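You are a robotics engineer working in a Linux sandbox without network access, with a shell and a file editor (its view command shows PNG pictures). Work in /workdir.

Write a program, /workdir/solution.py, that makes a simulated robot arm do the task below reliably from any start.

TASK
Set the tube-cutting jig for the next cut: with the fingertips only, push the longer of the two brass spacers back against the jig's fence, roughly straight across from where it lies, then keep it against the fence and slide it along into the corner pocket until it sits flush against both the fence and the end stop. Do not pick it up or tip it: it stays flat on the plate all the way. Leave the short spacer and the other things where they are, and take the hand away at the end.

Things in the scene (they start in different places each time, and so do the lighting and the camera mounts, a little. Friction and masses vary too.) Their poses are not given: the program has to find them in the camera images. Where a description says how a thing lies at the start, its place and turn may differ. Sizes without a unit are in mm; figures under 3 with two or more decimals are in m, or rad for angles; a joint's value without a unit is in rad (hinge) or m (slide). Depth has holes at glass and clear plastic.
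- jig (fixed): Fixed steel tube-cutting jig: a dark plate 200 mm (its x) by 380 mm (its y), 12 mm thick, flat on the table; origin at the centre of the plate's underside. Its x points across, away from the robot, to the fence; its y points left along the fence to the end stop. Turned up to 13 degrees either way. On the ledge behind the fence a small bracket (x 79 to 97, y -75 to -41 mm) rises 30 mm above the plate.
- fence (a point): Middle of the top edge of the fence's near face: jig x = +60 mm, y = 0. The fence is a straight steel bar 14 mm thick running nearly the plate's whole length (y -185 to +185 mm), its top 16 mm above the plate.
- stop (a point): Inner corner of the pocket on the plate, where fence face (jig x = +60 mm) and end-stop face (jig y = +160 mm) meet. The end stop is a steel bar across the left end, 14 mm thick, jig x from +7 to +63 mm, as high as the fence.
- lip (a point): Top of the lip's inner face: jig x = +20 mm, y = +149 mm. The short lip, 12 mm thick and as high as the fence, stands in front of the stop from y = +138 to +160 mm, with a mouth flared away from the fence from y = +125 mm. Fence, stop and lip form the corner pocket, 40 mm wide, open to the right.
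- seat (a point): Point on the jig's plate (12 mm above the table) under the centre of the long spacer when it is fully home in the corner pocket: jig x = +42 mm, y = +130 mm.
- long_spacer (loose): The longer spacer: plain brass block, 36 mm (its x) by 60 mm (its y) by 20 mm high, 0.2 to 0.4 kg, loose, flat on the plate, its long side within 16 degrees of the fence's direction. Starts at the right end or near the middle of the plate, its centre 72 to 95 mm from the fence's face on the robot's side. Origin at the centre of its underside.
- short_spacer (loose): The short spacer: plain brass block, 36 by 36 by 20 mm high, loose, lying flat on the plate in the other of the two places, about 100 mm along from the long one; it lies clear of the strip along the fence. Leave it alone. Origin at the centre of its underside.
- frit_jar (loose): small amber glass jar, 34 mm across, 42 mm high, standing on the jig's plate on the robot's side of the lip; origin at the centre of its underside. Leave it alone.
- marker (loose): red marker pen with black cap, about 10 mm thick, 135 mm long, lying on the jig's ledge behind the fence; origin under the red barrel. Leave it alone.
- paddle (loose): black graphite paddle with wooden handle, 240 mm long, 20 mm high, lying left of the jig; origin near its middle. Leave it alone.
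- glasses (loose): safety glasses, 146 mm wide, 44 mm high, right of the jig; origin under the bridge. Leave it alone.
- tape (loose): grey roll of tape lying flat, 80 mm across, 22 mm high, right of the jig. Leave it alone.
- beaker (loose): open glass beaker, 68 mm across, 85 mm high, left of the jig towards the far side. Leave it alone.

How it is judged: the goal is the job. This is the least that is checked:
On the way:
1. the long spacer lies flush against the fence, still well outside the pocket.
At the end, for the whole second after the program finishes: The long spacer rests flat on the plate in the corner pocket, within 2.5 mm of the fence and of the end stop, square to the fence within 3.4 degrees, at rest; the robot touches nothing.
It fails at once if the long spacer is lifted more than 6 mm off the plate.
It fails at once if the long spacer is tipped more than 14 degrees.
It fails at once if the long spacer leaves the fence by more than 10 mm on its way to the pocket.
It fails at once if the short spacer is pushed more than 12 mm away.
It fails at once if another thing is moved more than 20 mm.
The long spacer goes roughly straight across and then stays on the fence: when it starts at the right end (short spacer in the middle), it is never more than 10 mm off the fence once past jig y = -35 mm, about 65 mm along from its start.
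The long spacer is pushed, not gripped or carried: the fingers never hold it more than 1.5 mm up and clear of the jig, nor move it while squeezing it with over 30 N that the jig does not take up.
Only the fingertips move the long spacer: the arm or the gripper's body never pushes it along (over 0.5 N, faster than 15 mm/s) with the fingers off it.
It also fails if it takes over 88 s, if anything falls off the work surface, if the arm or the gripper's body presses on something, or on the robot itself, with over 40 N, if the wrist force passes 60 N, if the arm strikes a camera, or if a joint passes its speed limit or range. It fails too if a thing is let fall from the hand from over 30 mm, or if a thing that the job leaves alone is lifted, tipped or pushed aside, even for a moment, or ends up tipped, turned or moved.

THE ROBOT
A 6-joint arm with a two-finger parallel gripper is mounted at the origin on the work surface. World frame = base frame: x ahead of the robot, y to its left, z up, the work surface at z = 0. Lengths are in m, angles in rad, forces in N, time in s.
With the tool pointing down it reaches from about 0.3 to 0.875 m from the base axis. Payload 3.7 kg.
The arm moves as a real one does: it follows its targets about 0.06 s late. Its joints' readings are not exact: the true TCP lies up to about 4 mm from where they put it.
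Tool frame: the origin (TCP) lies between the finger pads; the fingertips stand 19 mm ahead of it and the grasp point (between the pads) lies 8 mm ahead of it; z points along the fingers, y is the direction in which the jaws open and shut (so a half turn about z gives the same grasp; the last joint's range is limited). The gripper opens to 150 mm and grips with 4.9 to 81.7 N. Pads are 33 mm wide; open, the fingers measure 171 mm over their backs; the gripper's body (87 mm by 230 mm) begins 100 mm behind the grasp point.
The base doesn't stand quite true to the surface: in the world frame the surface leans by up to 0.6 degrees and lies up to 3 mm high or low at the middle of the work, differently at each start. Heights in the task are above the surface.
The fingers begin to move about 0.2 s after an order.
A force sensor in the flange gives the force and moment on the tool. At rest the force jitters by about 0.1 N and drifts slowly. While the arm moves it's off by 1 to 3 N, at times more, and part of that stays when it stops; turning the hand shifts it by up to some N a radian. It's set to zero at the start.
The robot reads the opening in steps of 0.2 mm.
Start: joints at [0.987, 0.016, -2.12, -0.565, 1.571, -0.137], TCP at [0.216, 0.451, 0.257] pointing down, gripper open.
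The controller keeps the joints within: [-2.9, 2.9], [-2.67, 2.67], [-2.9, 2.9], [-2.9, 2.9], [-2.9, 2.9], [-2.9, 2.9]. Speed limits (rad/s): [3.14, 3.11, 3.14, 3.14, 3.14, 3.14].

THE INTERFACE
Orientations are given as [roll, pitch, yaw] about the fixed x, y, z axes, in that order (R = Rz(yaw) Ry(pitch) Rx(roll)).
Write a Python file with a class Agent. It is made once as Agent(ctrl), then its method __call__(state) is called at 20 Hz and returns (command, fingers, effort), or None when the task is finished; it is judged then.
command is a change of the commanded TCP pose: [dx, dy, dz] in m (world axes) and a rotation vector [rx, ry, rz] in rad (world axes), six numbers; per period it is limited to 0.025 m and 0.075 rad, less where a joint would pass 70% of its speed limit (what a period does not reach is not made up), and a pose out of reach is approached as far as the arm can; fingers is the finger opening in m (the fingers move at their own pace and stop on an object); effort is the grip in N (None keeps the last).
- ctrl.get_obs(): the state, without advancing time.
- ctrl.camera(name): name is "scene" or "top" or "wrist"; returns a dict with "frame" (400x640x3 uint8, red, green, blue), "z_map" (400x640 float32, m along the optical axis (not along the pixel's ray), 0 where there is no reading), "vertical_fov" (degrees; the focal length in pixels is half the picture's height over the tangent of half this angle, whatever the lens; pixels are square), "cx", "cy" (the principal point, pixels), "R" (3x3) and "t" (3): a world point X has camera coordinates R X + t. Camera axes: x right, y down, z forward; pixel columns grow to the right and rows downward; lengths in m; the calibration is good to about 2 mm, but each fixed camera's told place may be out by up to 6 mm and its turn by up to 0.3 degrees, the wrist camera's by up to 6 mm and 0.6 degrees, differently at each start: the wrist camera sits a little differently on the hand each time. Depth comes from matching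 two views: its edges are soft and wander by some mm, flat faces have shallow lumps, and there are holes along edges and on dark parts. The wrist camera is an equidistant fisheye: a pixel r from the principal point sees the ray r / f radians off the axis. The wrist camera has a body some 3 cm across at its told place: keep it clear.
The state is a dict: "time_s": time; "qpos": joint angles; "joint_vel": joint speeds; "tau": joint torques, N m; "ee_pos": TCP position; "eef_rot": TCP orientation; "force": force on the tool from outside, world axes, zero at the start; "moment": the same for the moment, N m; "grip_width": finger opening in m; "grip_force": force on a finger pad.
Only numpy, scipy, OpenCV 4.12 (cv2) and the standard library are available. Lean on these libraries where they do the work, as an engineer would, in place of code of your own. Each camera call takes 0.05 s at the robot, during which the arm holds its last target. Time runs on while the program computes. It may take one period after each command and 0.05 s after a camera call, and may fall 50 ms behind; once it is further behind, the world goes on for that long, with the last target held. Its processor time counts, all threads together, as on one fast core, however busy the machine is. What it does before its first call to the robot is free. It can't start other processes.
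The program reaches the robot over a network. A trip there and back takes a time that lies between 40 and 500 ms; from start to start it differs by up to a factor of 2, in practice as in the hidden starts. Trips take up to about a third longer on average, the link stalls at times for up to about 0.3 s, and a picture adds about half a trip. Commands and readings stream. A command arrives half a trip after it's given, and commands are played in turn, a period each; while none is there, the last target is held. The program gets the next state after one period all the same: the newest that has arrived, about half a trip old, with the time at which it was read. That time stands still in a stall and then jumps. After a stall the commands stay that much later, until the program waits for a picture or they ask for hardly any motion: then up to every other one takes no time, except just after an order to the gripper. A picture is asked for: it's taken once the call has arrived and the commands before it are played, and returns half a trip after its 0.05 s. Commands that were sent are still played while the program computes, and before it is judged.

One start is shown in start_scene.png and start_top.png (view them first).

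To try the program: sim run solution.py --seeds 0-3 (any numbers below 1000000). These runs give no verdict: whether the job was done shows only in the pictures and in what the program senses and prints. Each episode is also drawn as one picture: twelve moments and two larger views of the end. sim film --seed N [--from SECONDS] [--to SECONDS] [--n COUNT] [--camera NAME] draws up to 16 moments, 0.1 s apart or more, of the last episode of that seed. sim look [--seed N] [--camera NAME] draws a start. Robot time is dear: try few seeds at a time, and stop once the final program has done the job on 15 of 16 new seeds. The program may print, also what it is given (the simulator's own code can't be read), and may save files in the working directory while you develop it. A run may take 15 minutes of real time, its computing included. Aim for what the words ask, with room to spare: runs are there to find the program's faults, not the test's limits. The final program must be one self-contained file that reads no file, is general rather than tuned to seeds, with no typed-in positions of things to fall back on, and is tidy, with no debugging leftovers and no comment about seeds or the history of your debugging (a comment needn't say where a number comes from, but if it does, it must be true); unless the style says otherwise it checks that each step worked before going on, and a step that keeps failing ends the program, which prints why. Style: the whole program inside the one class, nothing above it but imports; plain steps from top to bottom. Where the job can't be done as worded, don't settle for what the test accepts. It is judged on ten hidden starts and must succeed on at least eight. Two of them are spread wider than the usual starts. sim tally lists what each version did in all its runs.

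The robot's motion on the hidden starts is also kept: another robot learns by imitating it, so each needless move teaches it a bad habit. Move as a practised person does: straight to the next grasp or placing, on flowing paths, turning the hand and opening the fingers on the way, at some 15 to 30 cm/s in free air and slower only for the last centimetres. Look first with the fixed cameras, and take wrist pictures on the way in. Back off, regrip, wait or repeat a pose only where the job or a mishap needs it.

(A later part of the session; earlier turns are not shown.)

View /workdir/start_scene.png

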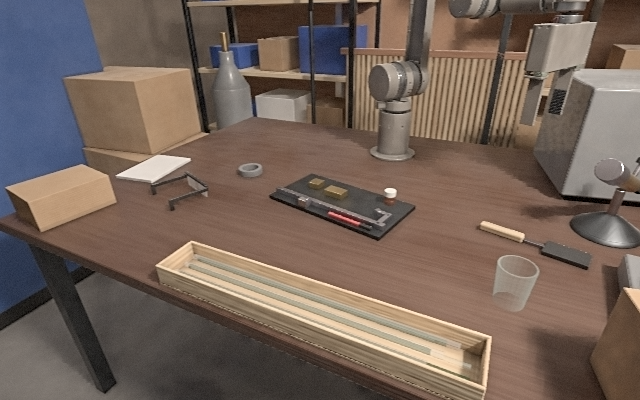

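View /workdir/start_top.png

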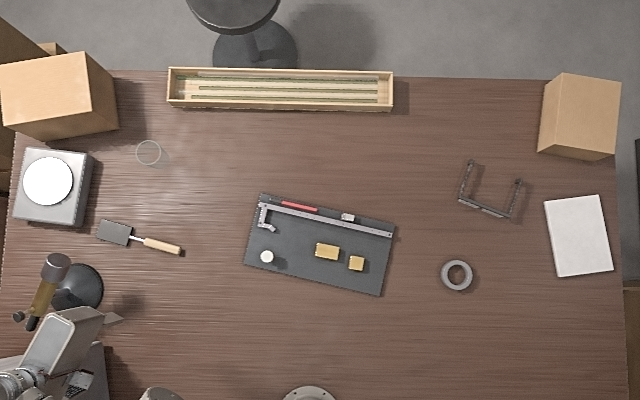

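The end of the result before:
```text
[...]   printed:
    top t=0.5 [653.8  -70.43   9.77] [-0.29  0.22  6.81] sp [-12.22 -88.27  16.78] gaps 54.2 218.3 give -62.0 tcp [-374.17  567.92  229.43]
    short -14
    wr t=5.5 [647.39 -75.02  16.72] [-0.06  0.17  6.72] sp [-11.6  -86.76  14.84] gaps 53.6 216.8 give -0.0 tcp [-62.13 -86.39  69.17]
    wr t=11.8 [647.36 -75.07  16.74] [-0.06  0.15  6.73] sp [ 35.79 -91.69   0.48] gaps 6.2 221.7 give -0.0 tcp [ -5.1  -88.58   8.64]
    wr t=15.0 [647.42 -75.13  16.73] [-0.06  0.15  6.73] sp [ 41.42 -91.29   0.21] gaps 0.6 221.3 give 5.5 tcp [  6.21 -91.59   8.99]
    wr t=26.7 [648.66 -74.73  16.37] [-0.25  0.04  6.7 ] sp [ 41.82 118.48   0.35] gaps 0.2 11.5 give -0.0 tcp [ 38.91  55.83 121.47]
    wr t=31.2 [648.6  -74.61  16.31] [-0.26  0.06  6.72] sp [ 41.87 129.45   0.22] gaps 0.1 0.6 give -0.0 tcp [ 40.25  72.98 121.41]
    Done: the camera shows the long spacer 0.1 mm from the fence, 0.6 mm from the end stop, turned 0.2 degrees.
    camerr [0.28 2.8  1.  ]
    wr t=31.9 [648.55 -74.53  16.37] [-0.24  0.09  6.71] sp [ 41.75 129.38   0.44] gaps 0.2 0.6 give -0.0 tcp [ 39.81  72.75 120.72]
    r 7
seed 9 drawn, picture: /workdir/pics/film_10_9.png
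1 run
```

```bash
cd /workdir; sim run solution.py --seeds 100-107
```

```text
seed 100: ran (16.97 s, 0.23 s of it while the program computed)
  peaks (forces smoothed over 0.04 s; joint_speed as a share of its limit): {'wrist_N': 17.65, 'joint_speed': 0.43}
  printed:
    Done: the camera shows the long spacer 0.3 mm from the fence, 0.3 mm from the end stop, turned 0.5 degrees.
seed 101: ran (16.3 s, 0.19 s of it while the program computed)
  peaks (forces smoothed over 0.04 s; joint_speed as a share of its limit): {'wrist_N': 16.98, 'joint_speed': 0.43}
  printed:
    Done: the camera shows the long spacer 0.3 mm from the fence, 1.4 mm from the end stop, turned 0.3 degrees.
seed 102: ran (15.94 s, 0.18 s of it while the program computed)
  peaks (forces smoothed over 0.04 s; joint_speed as a share of its limit): {'wrist_N': 16.21, 'joint_speed': 0.42}
  printed:
    Done: the camera shows the long spacer 0.5 mm from the fence, 1.0 mm from the end stop, turned 0.0 degrees.
seed 103: ran (17.11 s, 0.17 s of it while the program computed)
  peaks (forces smoothed over 0.04 s; joint_speed as a share of its limit): {'wrist_N': 17.0, 'joint_speed': 0.45}
  printed:
    Done: the camera shows the long spacer -0.2 mm from the fence, 0.5 mm from the end stop, turned 0.2 degrees.
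seed 104: ran (17.84 s, 0.27 s of it while the program computed)
  peaks (forces smoothed over 0.04 s; joint_speed as a share of its limit): {'wrist_N': 16.17, 'joint_speed': 0.43}
  printed:
    Done: the camera shows the long spacer 0.3 mm from the fence, 0.9 mm from the end stop, turned 0.8 degrees.
seed 105: ran (14.31 s, 0.18 s of it while the program computed)
  peaks (forces smoothed over 0.04 s; joint_speed as a share of its limit): {'wrist_N': 16.53, 'joint_speed': 0.42}
  printed:
    Done: the camera shows the long spacer 0.4 mm from the fence, 0.8 mm from the end stop, turned 0.6 degrees.
seed 106: ran (18.27 s, 0.25 s of it while the program computed)
  peaks (forces smoothed over 0.04 s; joint_speed as a share of its limit): {'wrist_N': 18.38, 'joint_speed': 0.43}
  printed:
    Done: the camera shows the long spacer 0.1 mm from the fence, 0.5 mm from the end stop, turned 0.4 degrees.
seed 107: ran (16.81 s, 0.25 s of it while the program computed)
  peaks (forces smoothed over 0.04 s; joint_speed as a share of its limit): {'wrist_N': 16.36, 'joint_speed': 0.42}
  printed:
    Done: the camera shows the long spacer 0.8 mm from the fence, 1.0 mm from the end stop, turned 0.8 degrees.
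seed 100 drawn, picture: /workdir/pics/film_18_100.png
seed 101 drawn, picture: /workdir/pics/film_18_101.png
seed 102 drawn, picture: /workdir/pics/film_18_102.png
seed 103 drawn, picture: /workdir/pics/film_18_103.png
seed 104 drawn, picture: /workdir/pics/film_18_104.png
seed 105 drawn, picture: /workdir/pics/film_18_105.png
seed 106 drawn, picture: /workdir/pics/film_18_106.png
seed 107 drawn, picture: /workdir/pics/film_18_107.png
8 run
```

```bash
cd /workdir; cat > dev/sheet.py <<'E'
import cv2,sys,glob,numpy as np
T=[]
for s in range(int(sys.argv[1]),int(sys.argv[2])+1):
    im=cv2.imread(glob.glob('pics/film_*_%d.png'%s)[-1])
    a=cv2.resize(im[65:185,70:250],(450,300),interpolation=cv2.INTER_CUBIC)
    b=cv2.resize(im[515:635,970:1150],(450,300),interpolation=cv2.INTER_CUBIC)
    c=cv2.resize(im[840:975,210:480],(600,300),interpolation=cv2.INTER_CUBIC)
    T.append(np.hstack([a[:,50:400],b[:,50:400],c[:,:330]]))
cv2.imwrite('pics/a.png',np.vstack([np.hstack(T[i:i+2]) for i in range(0,len(T),2)]))
E
python3 dev/sheet.py 100 107
```

View /workdir/pics/a.png

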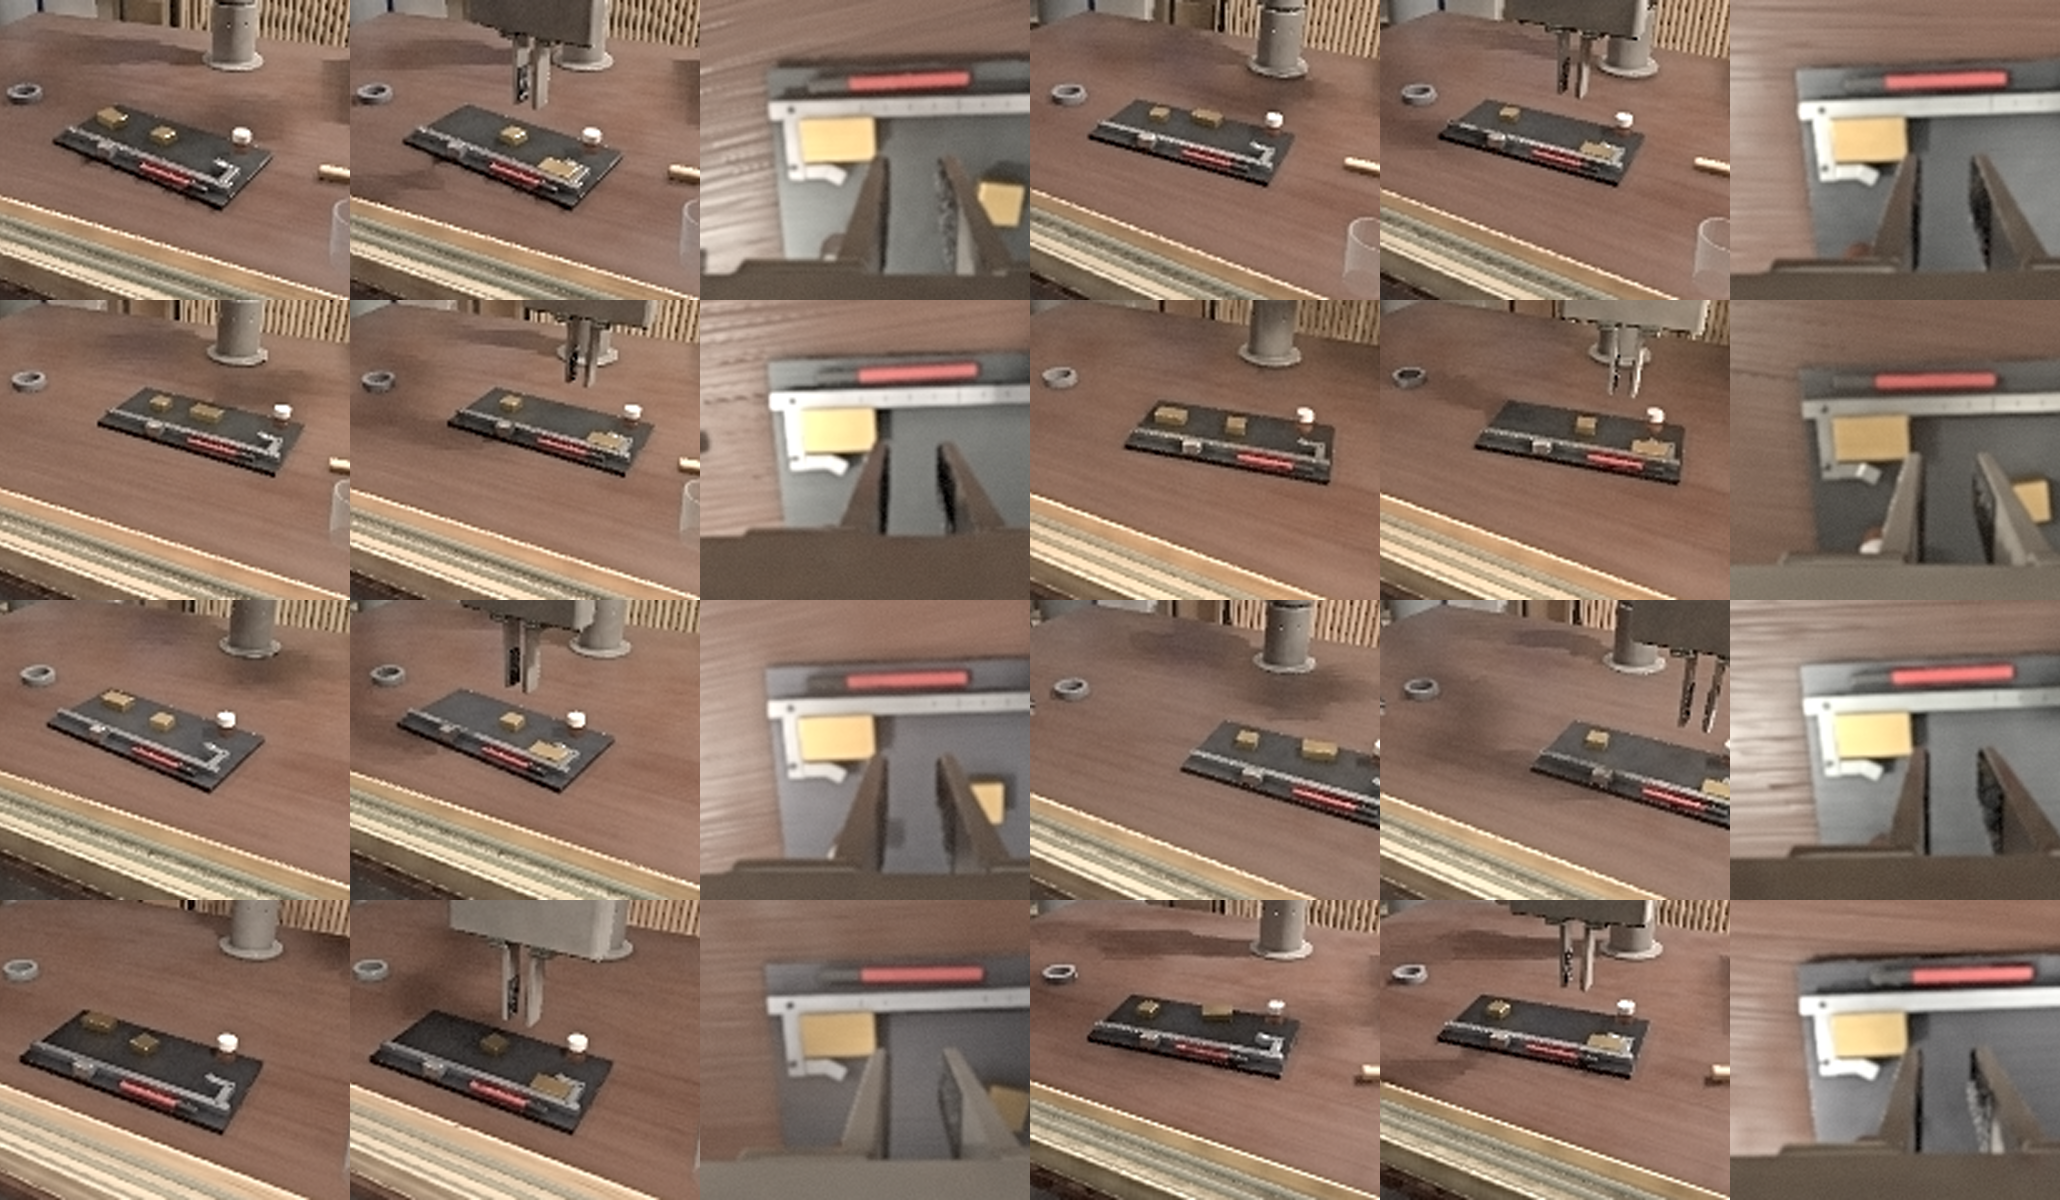

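```bash
cd /workdir; sim run solution.py --seeds 108-115 | grep -v drawn; python3 dev/sheet.py 108 115; sim tally
```

View /workdir/pics/a.png

```bash
cd /workdir; sed -n 1,240p solution.py
```

```text
seed 108: ran (16.03 s, 0.25 s of it while the program computed)
  peaks (forces smoothed over 0.04 s; joint_speed as a share of its limit): {'wrist_N': 16.85, 'joint_speed': 0.43}
  printed:
    Done: the camera shows the long spacer 0.1 mm from the fence, 1.1 mm from the end stop, turned 0.5 degrees.
seed 109: ran (17.78 s, 0.21 s of it while the program computed)
  peaks (forces smoothed over 0.04 s; joint_speed as a share of its limit): {'wrist_N': 17.63, 'joint_speed': 0.42}
  printed:
    Done: the camera shows the long spacer 0.1 mm from the fence, 0.7 mm from the end stop, turned 0.6 degrees.
seed 110: ran (16.98 s, 0.22 s of it while the program computed)
  peaks (forces smoothed over 0.04 s; joint_speed as a share of its limit): {'wrist_N': 17.76, 'joint_speed': 0.43}
  printed:
    Done: the camera shows the long spacer 0.5 mm from the fence, 0.8 mm from the end stop, turned 0.6 degrees.
seed 111: ran (18.34 s, 0.21 s of it while the program computed)
  peaks (forces smoothed over 0.04 s; joint_speed as a share of its limit): {'wrist_N': 16.94, 'joint_speed': 0.43}
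  printed:
    Done: the camera shows the long spacer 0.4 mm from the fence, 0.5 mm from the end stop, turned 0.6 degrees.
seed 112: ran (17.54 s, 0.24 s of it while the program computed)
  peaks (forces smoothed over 0.04 s; joint_speed as a share of its limit): {'wrist_N': 15.93, 'joint_speed': 0.42}
  printed:
    Done: the camera shows the long spacer 0.6 mm from the fence, 0.8 mm from the end stop, turned 0.3 degrees.
seed 113: ran (15.22 s, 0.17 s of it while the program computed)
  peaks (forces smoothed over 0.04 s; joint_speed as a share of its limit): {'wrist_N': 18.55, 'joint_speed': 0.43}
  printed:
    Done: the camera shows the long spacer 0.3 mm from the fence, 0.7 mm from the end stop, turned 0.4 degrees.
seed 114: ran (16.81 s, 0.24 s of it while the program computed)
  peaks (forces smoothed over 0.04 s; joint_speed as a share of its limit): {'wrist_N': 18.2, 'joint_speed': 0.43}
  printed:
    Done: the camera shows the long spacer 0.7 mm from the fence, 1.1 mm from the end stop, turned -0.4 degrees.
seed 115: ran (16.01 s, 0.2 s of it while the program computed)
  peaks (forces smoothed over 0.04 s; joint_speed as a share of its limit): {'wrist_N': 16.8, 'joint_speed': 0.43}
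  printed:
    Done: the camera shows the long spacer 0.1 mm from the fence, 1.0 mm from the end stop, turned 0.1 degrees.
8 run
version 1, dev/grab.py: 1 runs, on seeds 0; peak wrist force 0 N, highest fall 0 mm, largest shift of a thing to be left alone 0 mm
version 2, dev/probe.py: 1 runs, on seeds 0; peak wrist force 58 N, highest fall 0 mm, largest shift of a thing to be left alone 0 mm
version 3, dev/t.py: 2 runs, on seeds 0-1; peak wrist force 18 N, highest fall 0 mm, largest shift of a thing to be left alone 0 mm
version 4, dev/t.py: 5 runs, on seeds 5-7,11-12; peak wrist force 19 N, highest fall 0 mm, largest shift of a thing to be left alone 0 mm
version 5, dev/t.py: 1 runs, on seeds 9; peak wrist force 17 N, highest fall 0 mm, largest shift of a thing to be left alone 0 mm
version 6, solution.py as it stands: 16 runs, on seeds 100-115; peak wrist force 19 N, highest fall 0 mm, largest shift of a thing to be left alone 0 mm
```

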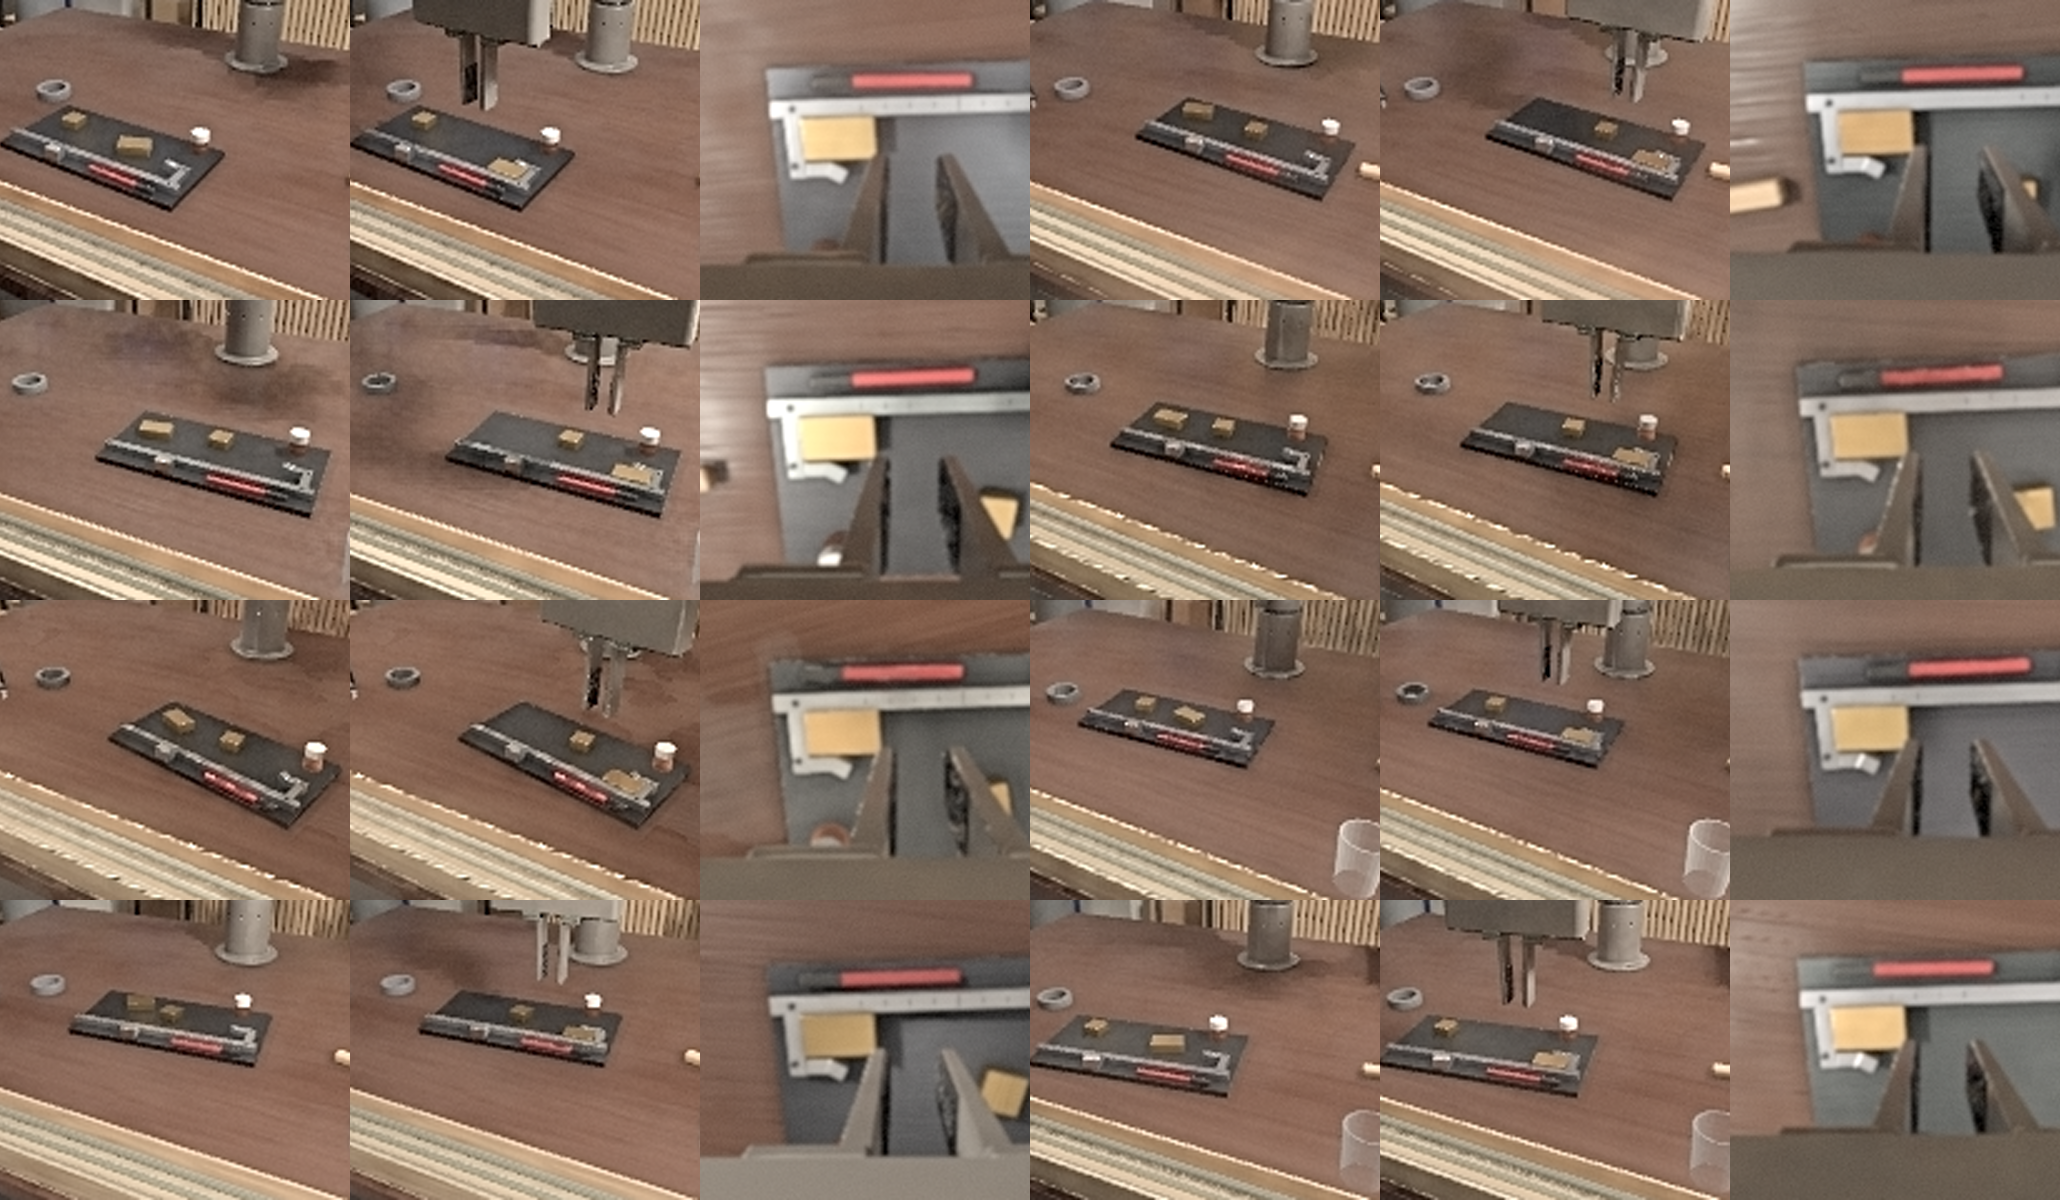

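```text
import cv2
import numpy as np
from scipy.optimize import least_squares
from scipy.spatial.transform import Rotation


class Agent:
    """Pushes the long spacer to the fence, then along the fence into the pocket.

    Both pushes use the back of one fingertip, with the jaws a little open and a weak
    grip. When the spacer meets steel the finger gives way: that limits the force however
    late the readings come, and the smaller opening tells that the spacer has arrived.

    Places are in the jig's frame, in m, with z = 0 on top of the plate. A hand pose is
    (x, y, height of the fingertips, yaw).
    """

    PERIOD = 0.05
    TRIES = 3

    # The jig and the long spacer.
    PLATE_THICKNESS, BAR_HEIGHT = 0.012, 0.016
    FENCE_X, STOP_Y = 0.060, 0.160
    BARS = ((0.060, 0.074, -0.185, 0.185),  # fence and end stop: x from, to, y from, to
            (0.007, 0.063, 0.160, 0.174))
    HALF_WIDTH, HALF_LENGTH, SPACER_HEIGHT = 0.018, 0.030, 0.020
    FLUSH, SQUARE = 0.0018, np.radians(2.5)  # the most gap and turn that the camera may show

    # The hand.
    TIP_AHEAD, FINGER_HALF_WIDTH, FINGER_THICKNESS = 0.019, 0.0165, 0.0105
    OPENING, EFFORT = 0.026, 6.0
    REACH = OPENING / 2 + FINGER_THICKNESS  # from the tool's axis to the pushing face
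    ACROSS, ALONG = np.pi / 2, 0.0  # the hand's yaw for each of the two pushes
    PUSH_HEIGHT, HOP_HEIGHT, LOOK_HEIGHT, AWAY_HEIGHT = 0.008, 0.036, 0.075, 0.120
    STANDOFF, OVERTRAVEL = 0.008, 0.006
    FORCE_LIMIT = 45.0

    def __init__(self, ctrl):
        self.ctrl = ctrl
        self.state = ctrl.get_obs()
        self.position = np.array(self.state["ee_pos"], float)  # commanded TCP pose, world
        self.rotation = Rotation.from_euler("xyz", self.state["eef_rot"])
        self.jig_origin = self.jig_axes = None
        self.top_axes = None  # the jig's axes as the top camera sees them
        self.camera_error = np.zeros(3)  # of the wrist camera's told place, tool axes
        self.spacer = None  # x, y and turn of the long spacer
        self.short_edge = None  # the short spacer's largest x
        self.steps = self.job()

    def __call__(self, state):
        self.state = state
        command = next(self.steps, None)
        return None if command is None else (command, self.OPENING, self.EFFORT)

    # ------------------------------------------------------------------ the job

    def job(self):
        try:
            self.look_from_top()
            yield from self.approach()
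            yield from self.push_to_fence()
            yield from self.slide_into_pocket()
            print(f"Done: {self.report()}.")
        except RuntimeError as why:
            print(f"Stopped: {why}.")
            if self.jig_origin is not None and self.hand()[2] < self.LOOK_HEIGHT - 0.01:
                yield from self.move(self.leave(self.AWAY_HEIGHT), guarded=False)

    def look_from_top(self):
        """Find the jig and both spacers with the fixed camera."""
        for attempt in range(self.TRIES):
            try:
                picture = self.take_picture("top")
                self.find_jig(picture)
                self.fit_jig(picture)
                self.find_spacer(picture)
                self.find_short_spacer(picture)
                self.top_axes = self.jig_axes
                return
            except RuntimeError:
                if attempt == self.TRIES - 1:
                    raise

    def approach(self):
        """Go to above the start of the first push, and measure everything from there."""
        x, y = self.start_of_push()
        above = (x, y, self.LOOK_HEIGHT, self.ACROSS)
        distance = np.linalg.norm(self.hand()[:3] - above[:3])
        yield from self.move([(above, 0.4 + distance / 0.2, 0.0)])

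        # The cameras disagree by some mm: line them up on the spacer before fitting edges.
        seen_from_top = self.spacer
        picture = self.take_picture("wrist", calibrate=True)
        self.find_spacer(picture)
        self.jig_origin = self.to_world([*(self.spacer - seen_from_top)[:2], 0])
        self.measure(picture)

    def push_to_fence(self):
        """Come down behind the spacer's long side and push it straight across."""
        end_x = self.FENCE_X - 2 * self.HALF_WIDTH - self.REACH + self.OVERTRAVEL
        for _ in range(self.TRIES):
            x, y = self.start_of_push()
            yield from self.move(self.come_down(x, y, self.ACROSS) + [
                ((end_x, y, self.PUSH_HEIGHT, self.ACROSS), 0.8 + (end_x - x) / 0.1, 0.25)])
            picture = yield from self.press_home()
            self.measure(picture)
            if self.on_fence():
                return
        raise RuntimeError(f"pushing across keeps failing; {self.report()}")

    def slide_into_pocket(self):
        """Hop round to the spacer's end, slide it home, and take the hand away.

        The finger is turned a little towards the fence and closes in on it as it goes:
        the turn steers the spacer's nose, and the friction its tail, against the fence.
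        """
        yaw = self.ALONG - np.radians(2)
        grazing_x = self.FENCE_X - self.FINGER_HALF_WIDTH
        end_x = grazing_x - 0.004
        end_y = self.STOP_Y - 2 * self.HALF_LENGTH - self.REACH + self.OVERTRAVEL
        past_short_x = self.short_edge + self.FINGER_HALF_WIDTH + 0.005
        x = np.clip(past_short_x, grazing_x - 0.010, end_x)
        for _ in range(self.TRIES):
            y = self.spacer_corners()[:, 1].min() - self.STANDOFF - self.REACH
            yield from self.move(self.come_down(x, y, yaw) + [
                ((end_x, end_y, self.PUSH_HEIGHT, yaw), 1.0 + (end_y - y) / 0.11, 0.2)])
            yield from self.press_home()
            yield from self.move(self.leave(self.AWAY_HEIGHT))
            self.measure(self.take_picture("wrist"))
            if self.on_fence() and self.stop_gap() < self.FLUSH:
                return
        raise RuntimeError(f"sliding home keeps failing; {self.report()}")

    def press_home(self):
        """Push on a little if the finger has not given way; returns the last wrist picture."""
        picture = self.take_picture("wrist")
        for _ in range(self.TRIES):
            if self.finger_give() > 0.0004:
                break
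            hand = self.hand()
            yield from self.move([(hand + 0.004 * self.push_direction(hand), 0.4, 0.0)])
            picture = self.take_picture("wrist")
        return picture

    def measure(self, picture):
        """Update the jig and the spacer from a wrist picture."""
        self.fit_jig(picture)
        self.find_spacer(picture)
        # The two cameras are askew independently: take the mean of their turns.
        pivot = np.array([*self.spacer[:2], 0])
        mean_axes = Rotation.from_matrix([self.top_axes, self.jig_axes]).mean().as_matrix()
        self.jig_origin = self.to_world(pivot) - mean_axes @ pivot
        self.jig_axes = mean_axes

    def finger_give(self):
        return (self.OPENING - self.state["grip_width"]) / 2

    def spacer_corners(self):
        x, y, turn = self.spacer
        corners = np.array([[1, 1], [1, -1], [-1, -1], [-1, 1]]) * [self.HALF_WIDTH, self.HALF_LENGTH]
        return corners @ self.turn_matrix(turn).T + [x, y]

    def fence_gap(self):
        return self.FENCE_X - self.HALF_WIDTH - self.spacer[0]

    def stop_gap(self):
        return self.STOP_Y - self.HALF_LENGTH - self.spacer[1]

    def on_fence(self):
        return self.fence_gap() < self.FLUSH and abs(self.spacer[2]) < self.SQUARE

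    def report(self):
        return (f"the camera shows the long spacer {self.fence_gap() * 1e3:.1f} mm from the fence, "
                f"{self.stop_gap() * 1e3:.1f} mm from the end stop, "
                f"turned {np.degrees(self.spacer[2]):.1f} degrees")

    def start_of_push(self):
        """Behind the spacer, between its centre and the middle of its near side."""
        x = self.spacer_corners()[:, 0].min() - self.STANDOFF - self.REACH
        return x, self.spacer[1] - self.HALF_WIDTH / 2 * np.sin(self.spacer[2])

    # ------------------------------------------------------------------ motion

    def hand(self):
        """The commanded hand pose."""
        tool_x = self.jig_axes.T @ self.rotation.apply([1, 0, 0])
        x, y, z = self.to_jig(self.position)
        return np.array([x, y, z - self.TIP_AHEAD, np.arctan2(tool_x[1], tool_x[0])])

    @staticmethod
    def push_direction(hand):
        """Across or along the fence, whichever the jaws are lined up with."""
        return np.array([1.0, 0, 0, 0] if hand[3] > np.pi / 4 else [0, 1.0, 0, 0])

    def leave(self, height):
        """Strokes that take the finger back off the spacer and then up."""
        hand = self.hand()
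        back = hand - (self.finger_give() + self.STANDOFF) * self.push_direction(hand)
        up = (back[0], back[1], height, back[3])
        return [(back, 0.4, 0.0), (up, 0.35 + (height - back[2]) / 0.2, 0.1)]

    def come_down(self, x, y, yaw):
        """Strokes to the start of a push; from down on the plate they hop over the spacer."""
        hand = self.hand()
        down = (x, y, self.PUSH_HEIGHT, yaw)
        if hand[2] > self.HOP_HEIGHT:
            return [((x, y, hand[2] - 0.02, yaw), 0.5, 0.0), (down, 0.75, 0.45)]
        over = (x, y, self.HOP_HEIGHT, yaw)
        return self.leave(self.HOP_HEIGHT) + [(over, max(0.9, 1.05 * abs(yaw - hand[3])), 0.2),
                                              (down, 0.55, 0.25)]

    def move(self, strokes, guarded=True):
        """Play smooth strokes (pose, duration, overlap with the one before) as one motion."""
        start = self.hand()
        poses, durations, overlaps = (np.array(column, float) for column in zip(*strokes))
        changes = np.diff([start, *poses], axis=0)
        ends = np.cumsum(durations - overlaps)
        tilt = self.rotation * self.tool_rotation(start[3]).inv()
        ticks = int(np.ceil(ends[-1] / self.PERIOD))
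        for tick in range(1, ticks + 1):
            if guarded and np.linalg.norm(self.state["force"]) > self.FORCE_LIMIT:
                raise RuntimeError("the hand has run into something")
            u = np.clip(1 + (tick * self.PERIOD - ends) / durations, 0, 1)
            x, y, z, yaw = start + (u * u * (3 - 2 * u)) @ changes
            position = self.to_world([x, y, z + self.TIP_AHEAD])
            rotation = tilt ** (1 - tick / ticks) * self.tool_rotation(yaw)
            command = np.r_[position - self.position, (rotation * self.rotation.inv()).as_rotvec()]
            self.position, self.rotation = position, rotation
            yield command

    def tool_rotation(self, yaw):
        return Rotation.from_matrix(self.jig_axes) * Rotation.from_euler("xyz", [np.pi, 0, yaw])

    # ------------------------------------------------------------------ geometry

    def to_world(self, points):
        return np.asarray(points) @ self.jig_axes.T + self.jig_origin

    def to_jig(self, points):
        return (points - self.jig_origin) @ self.jig_axes
```

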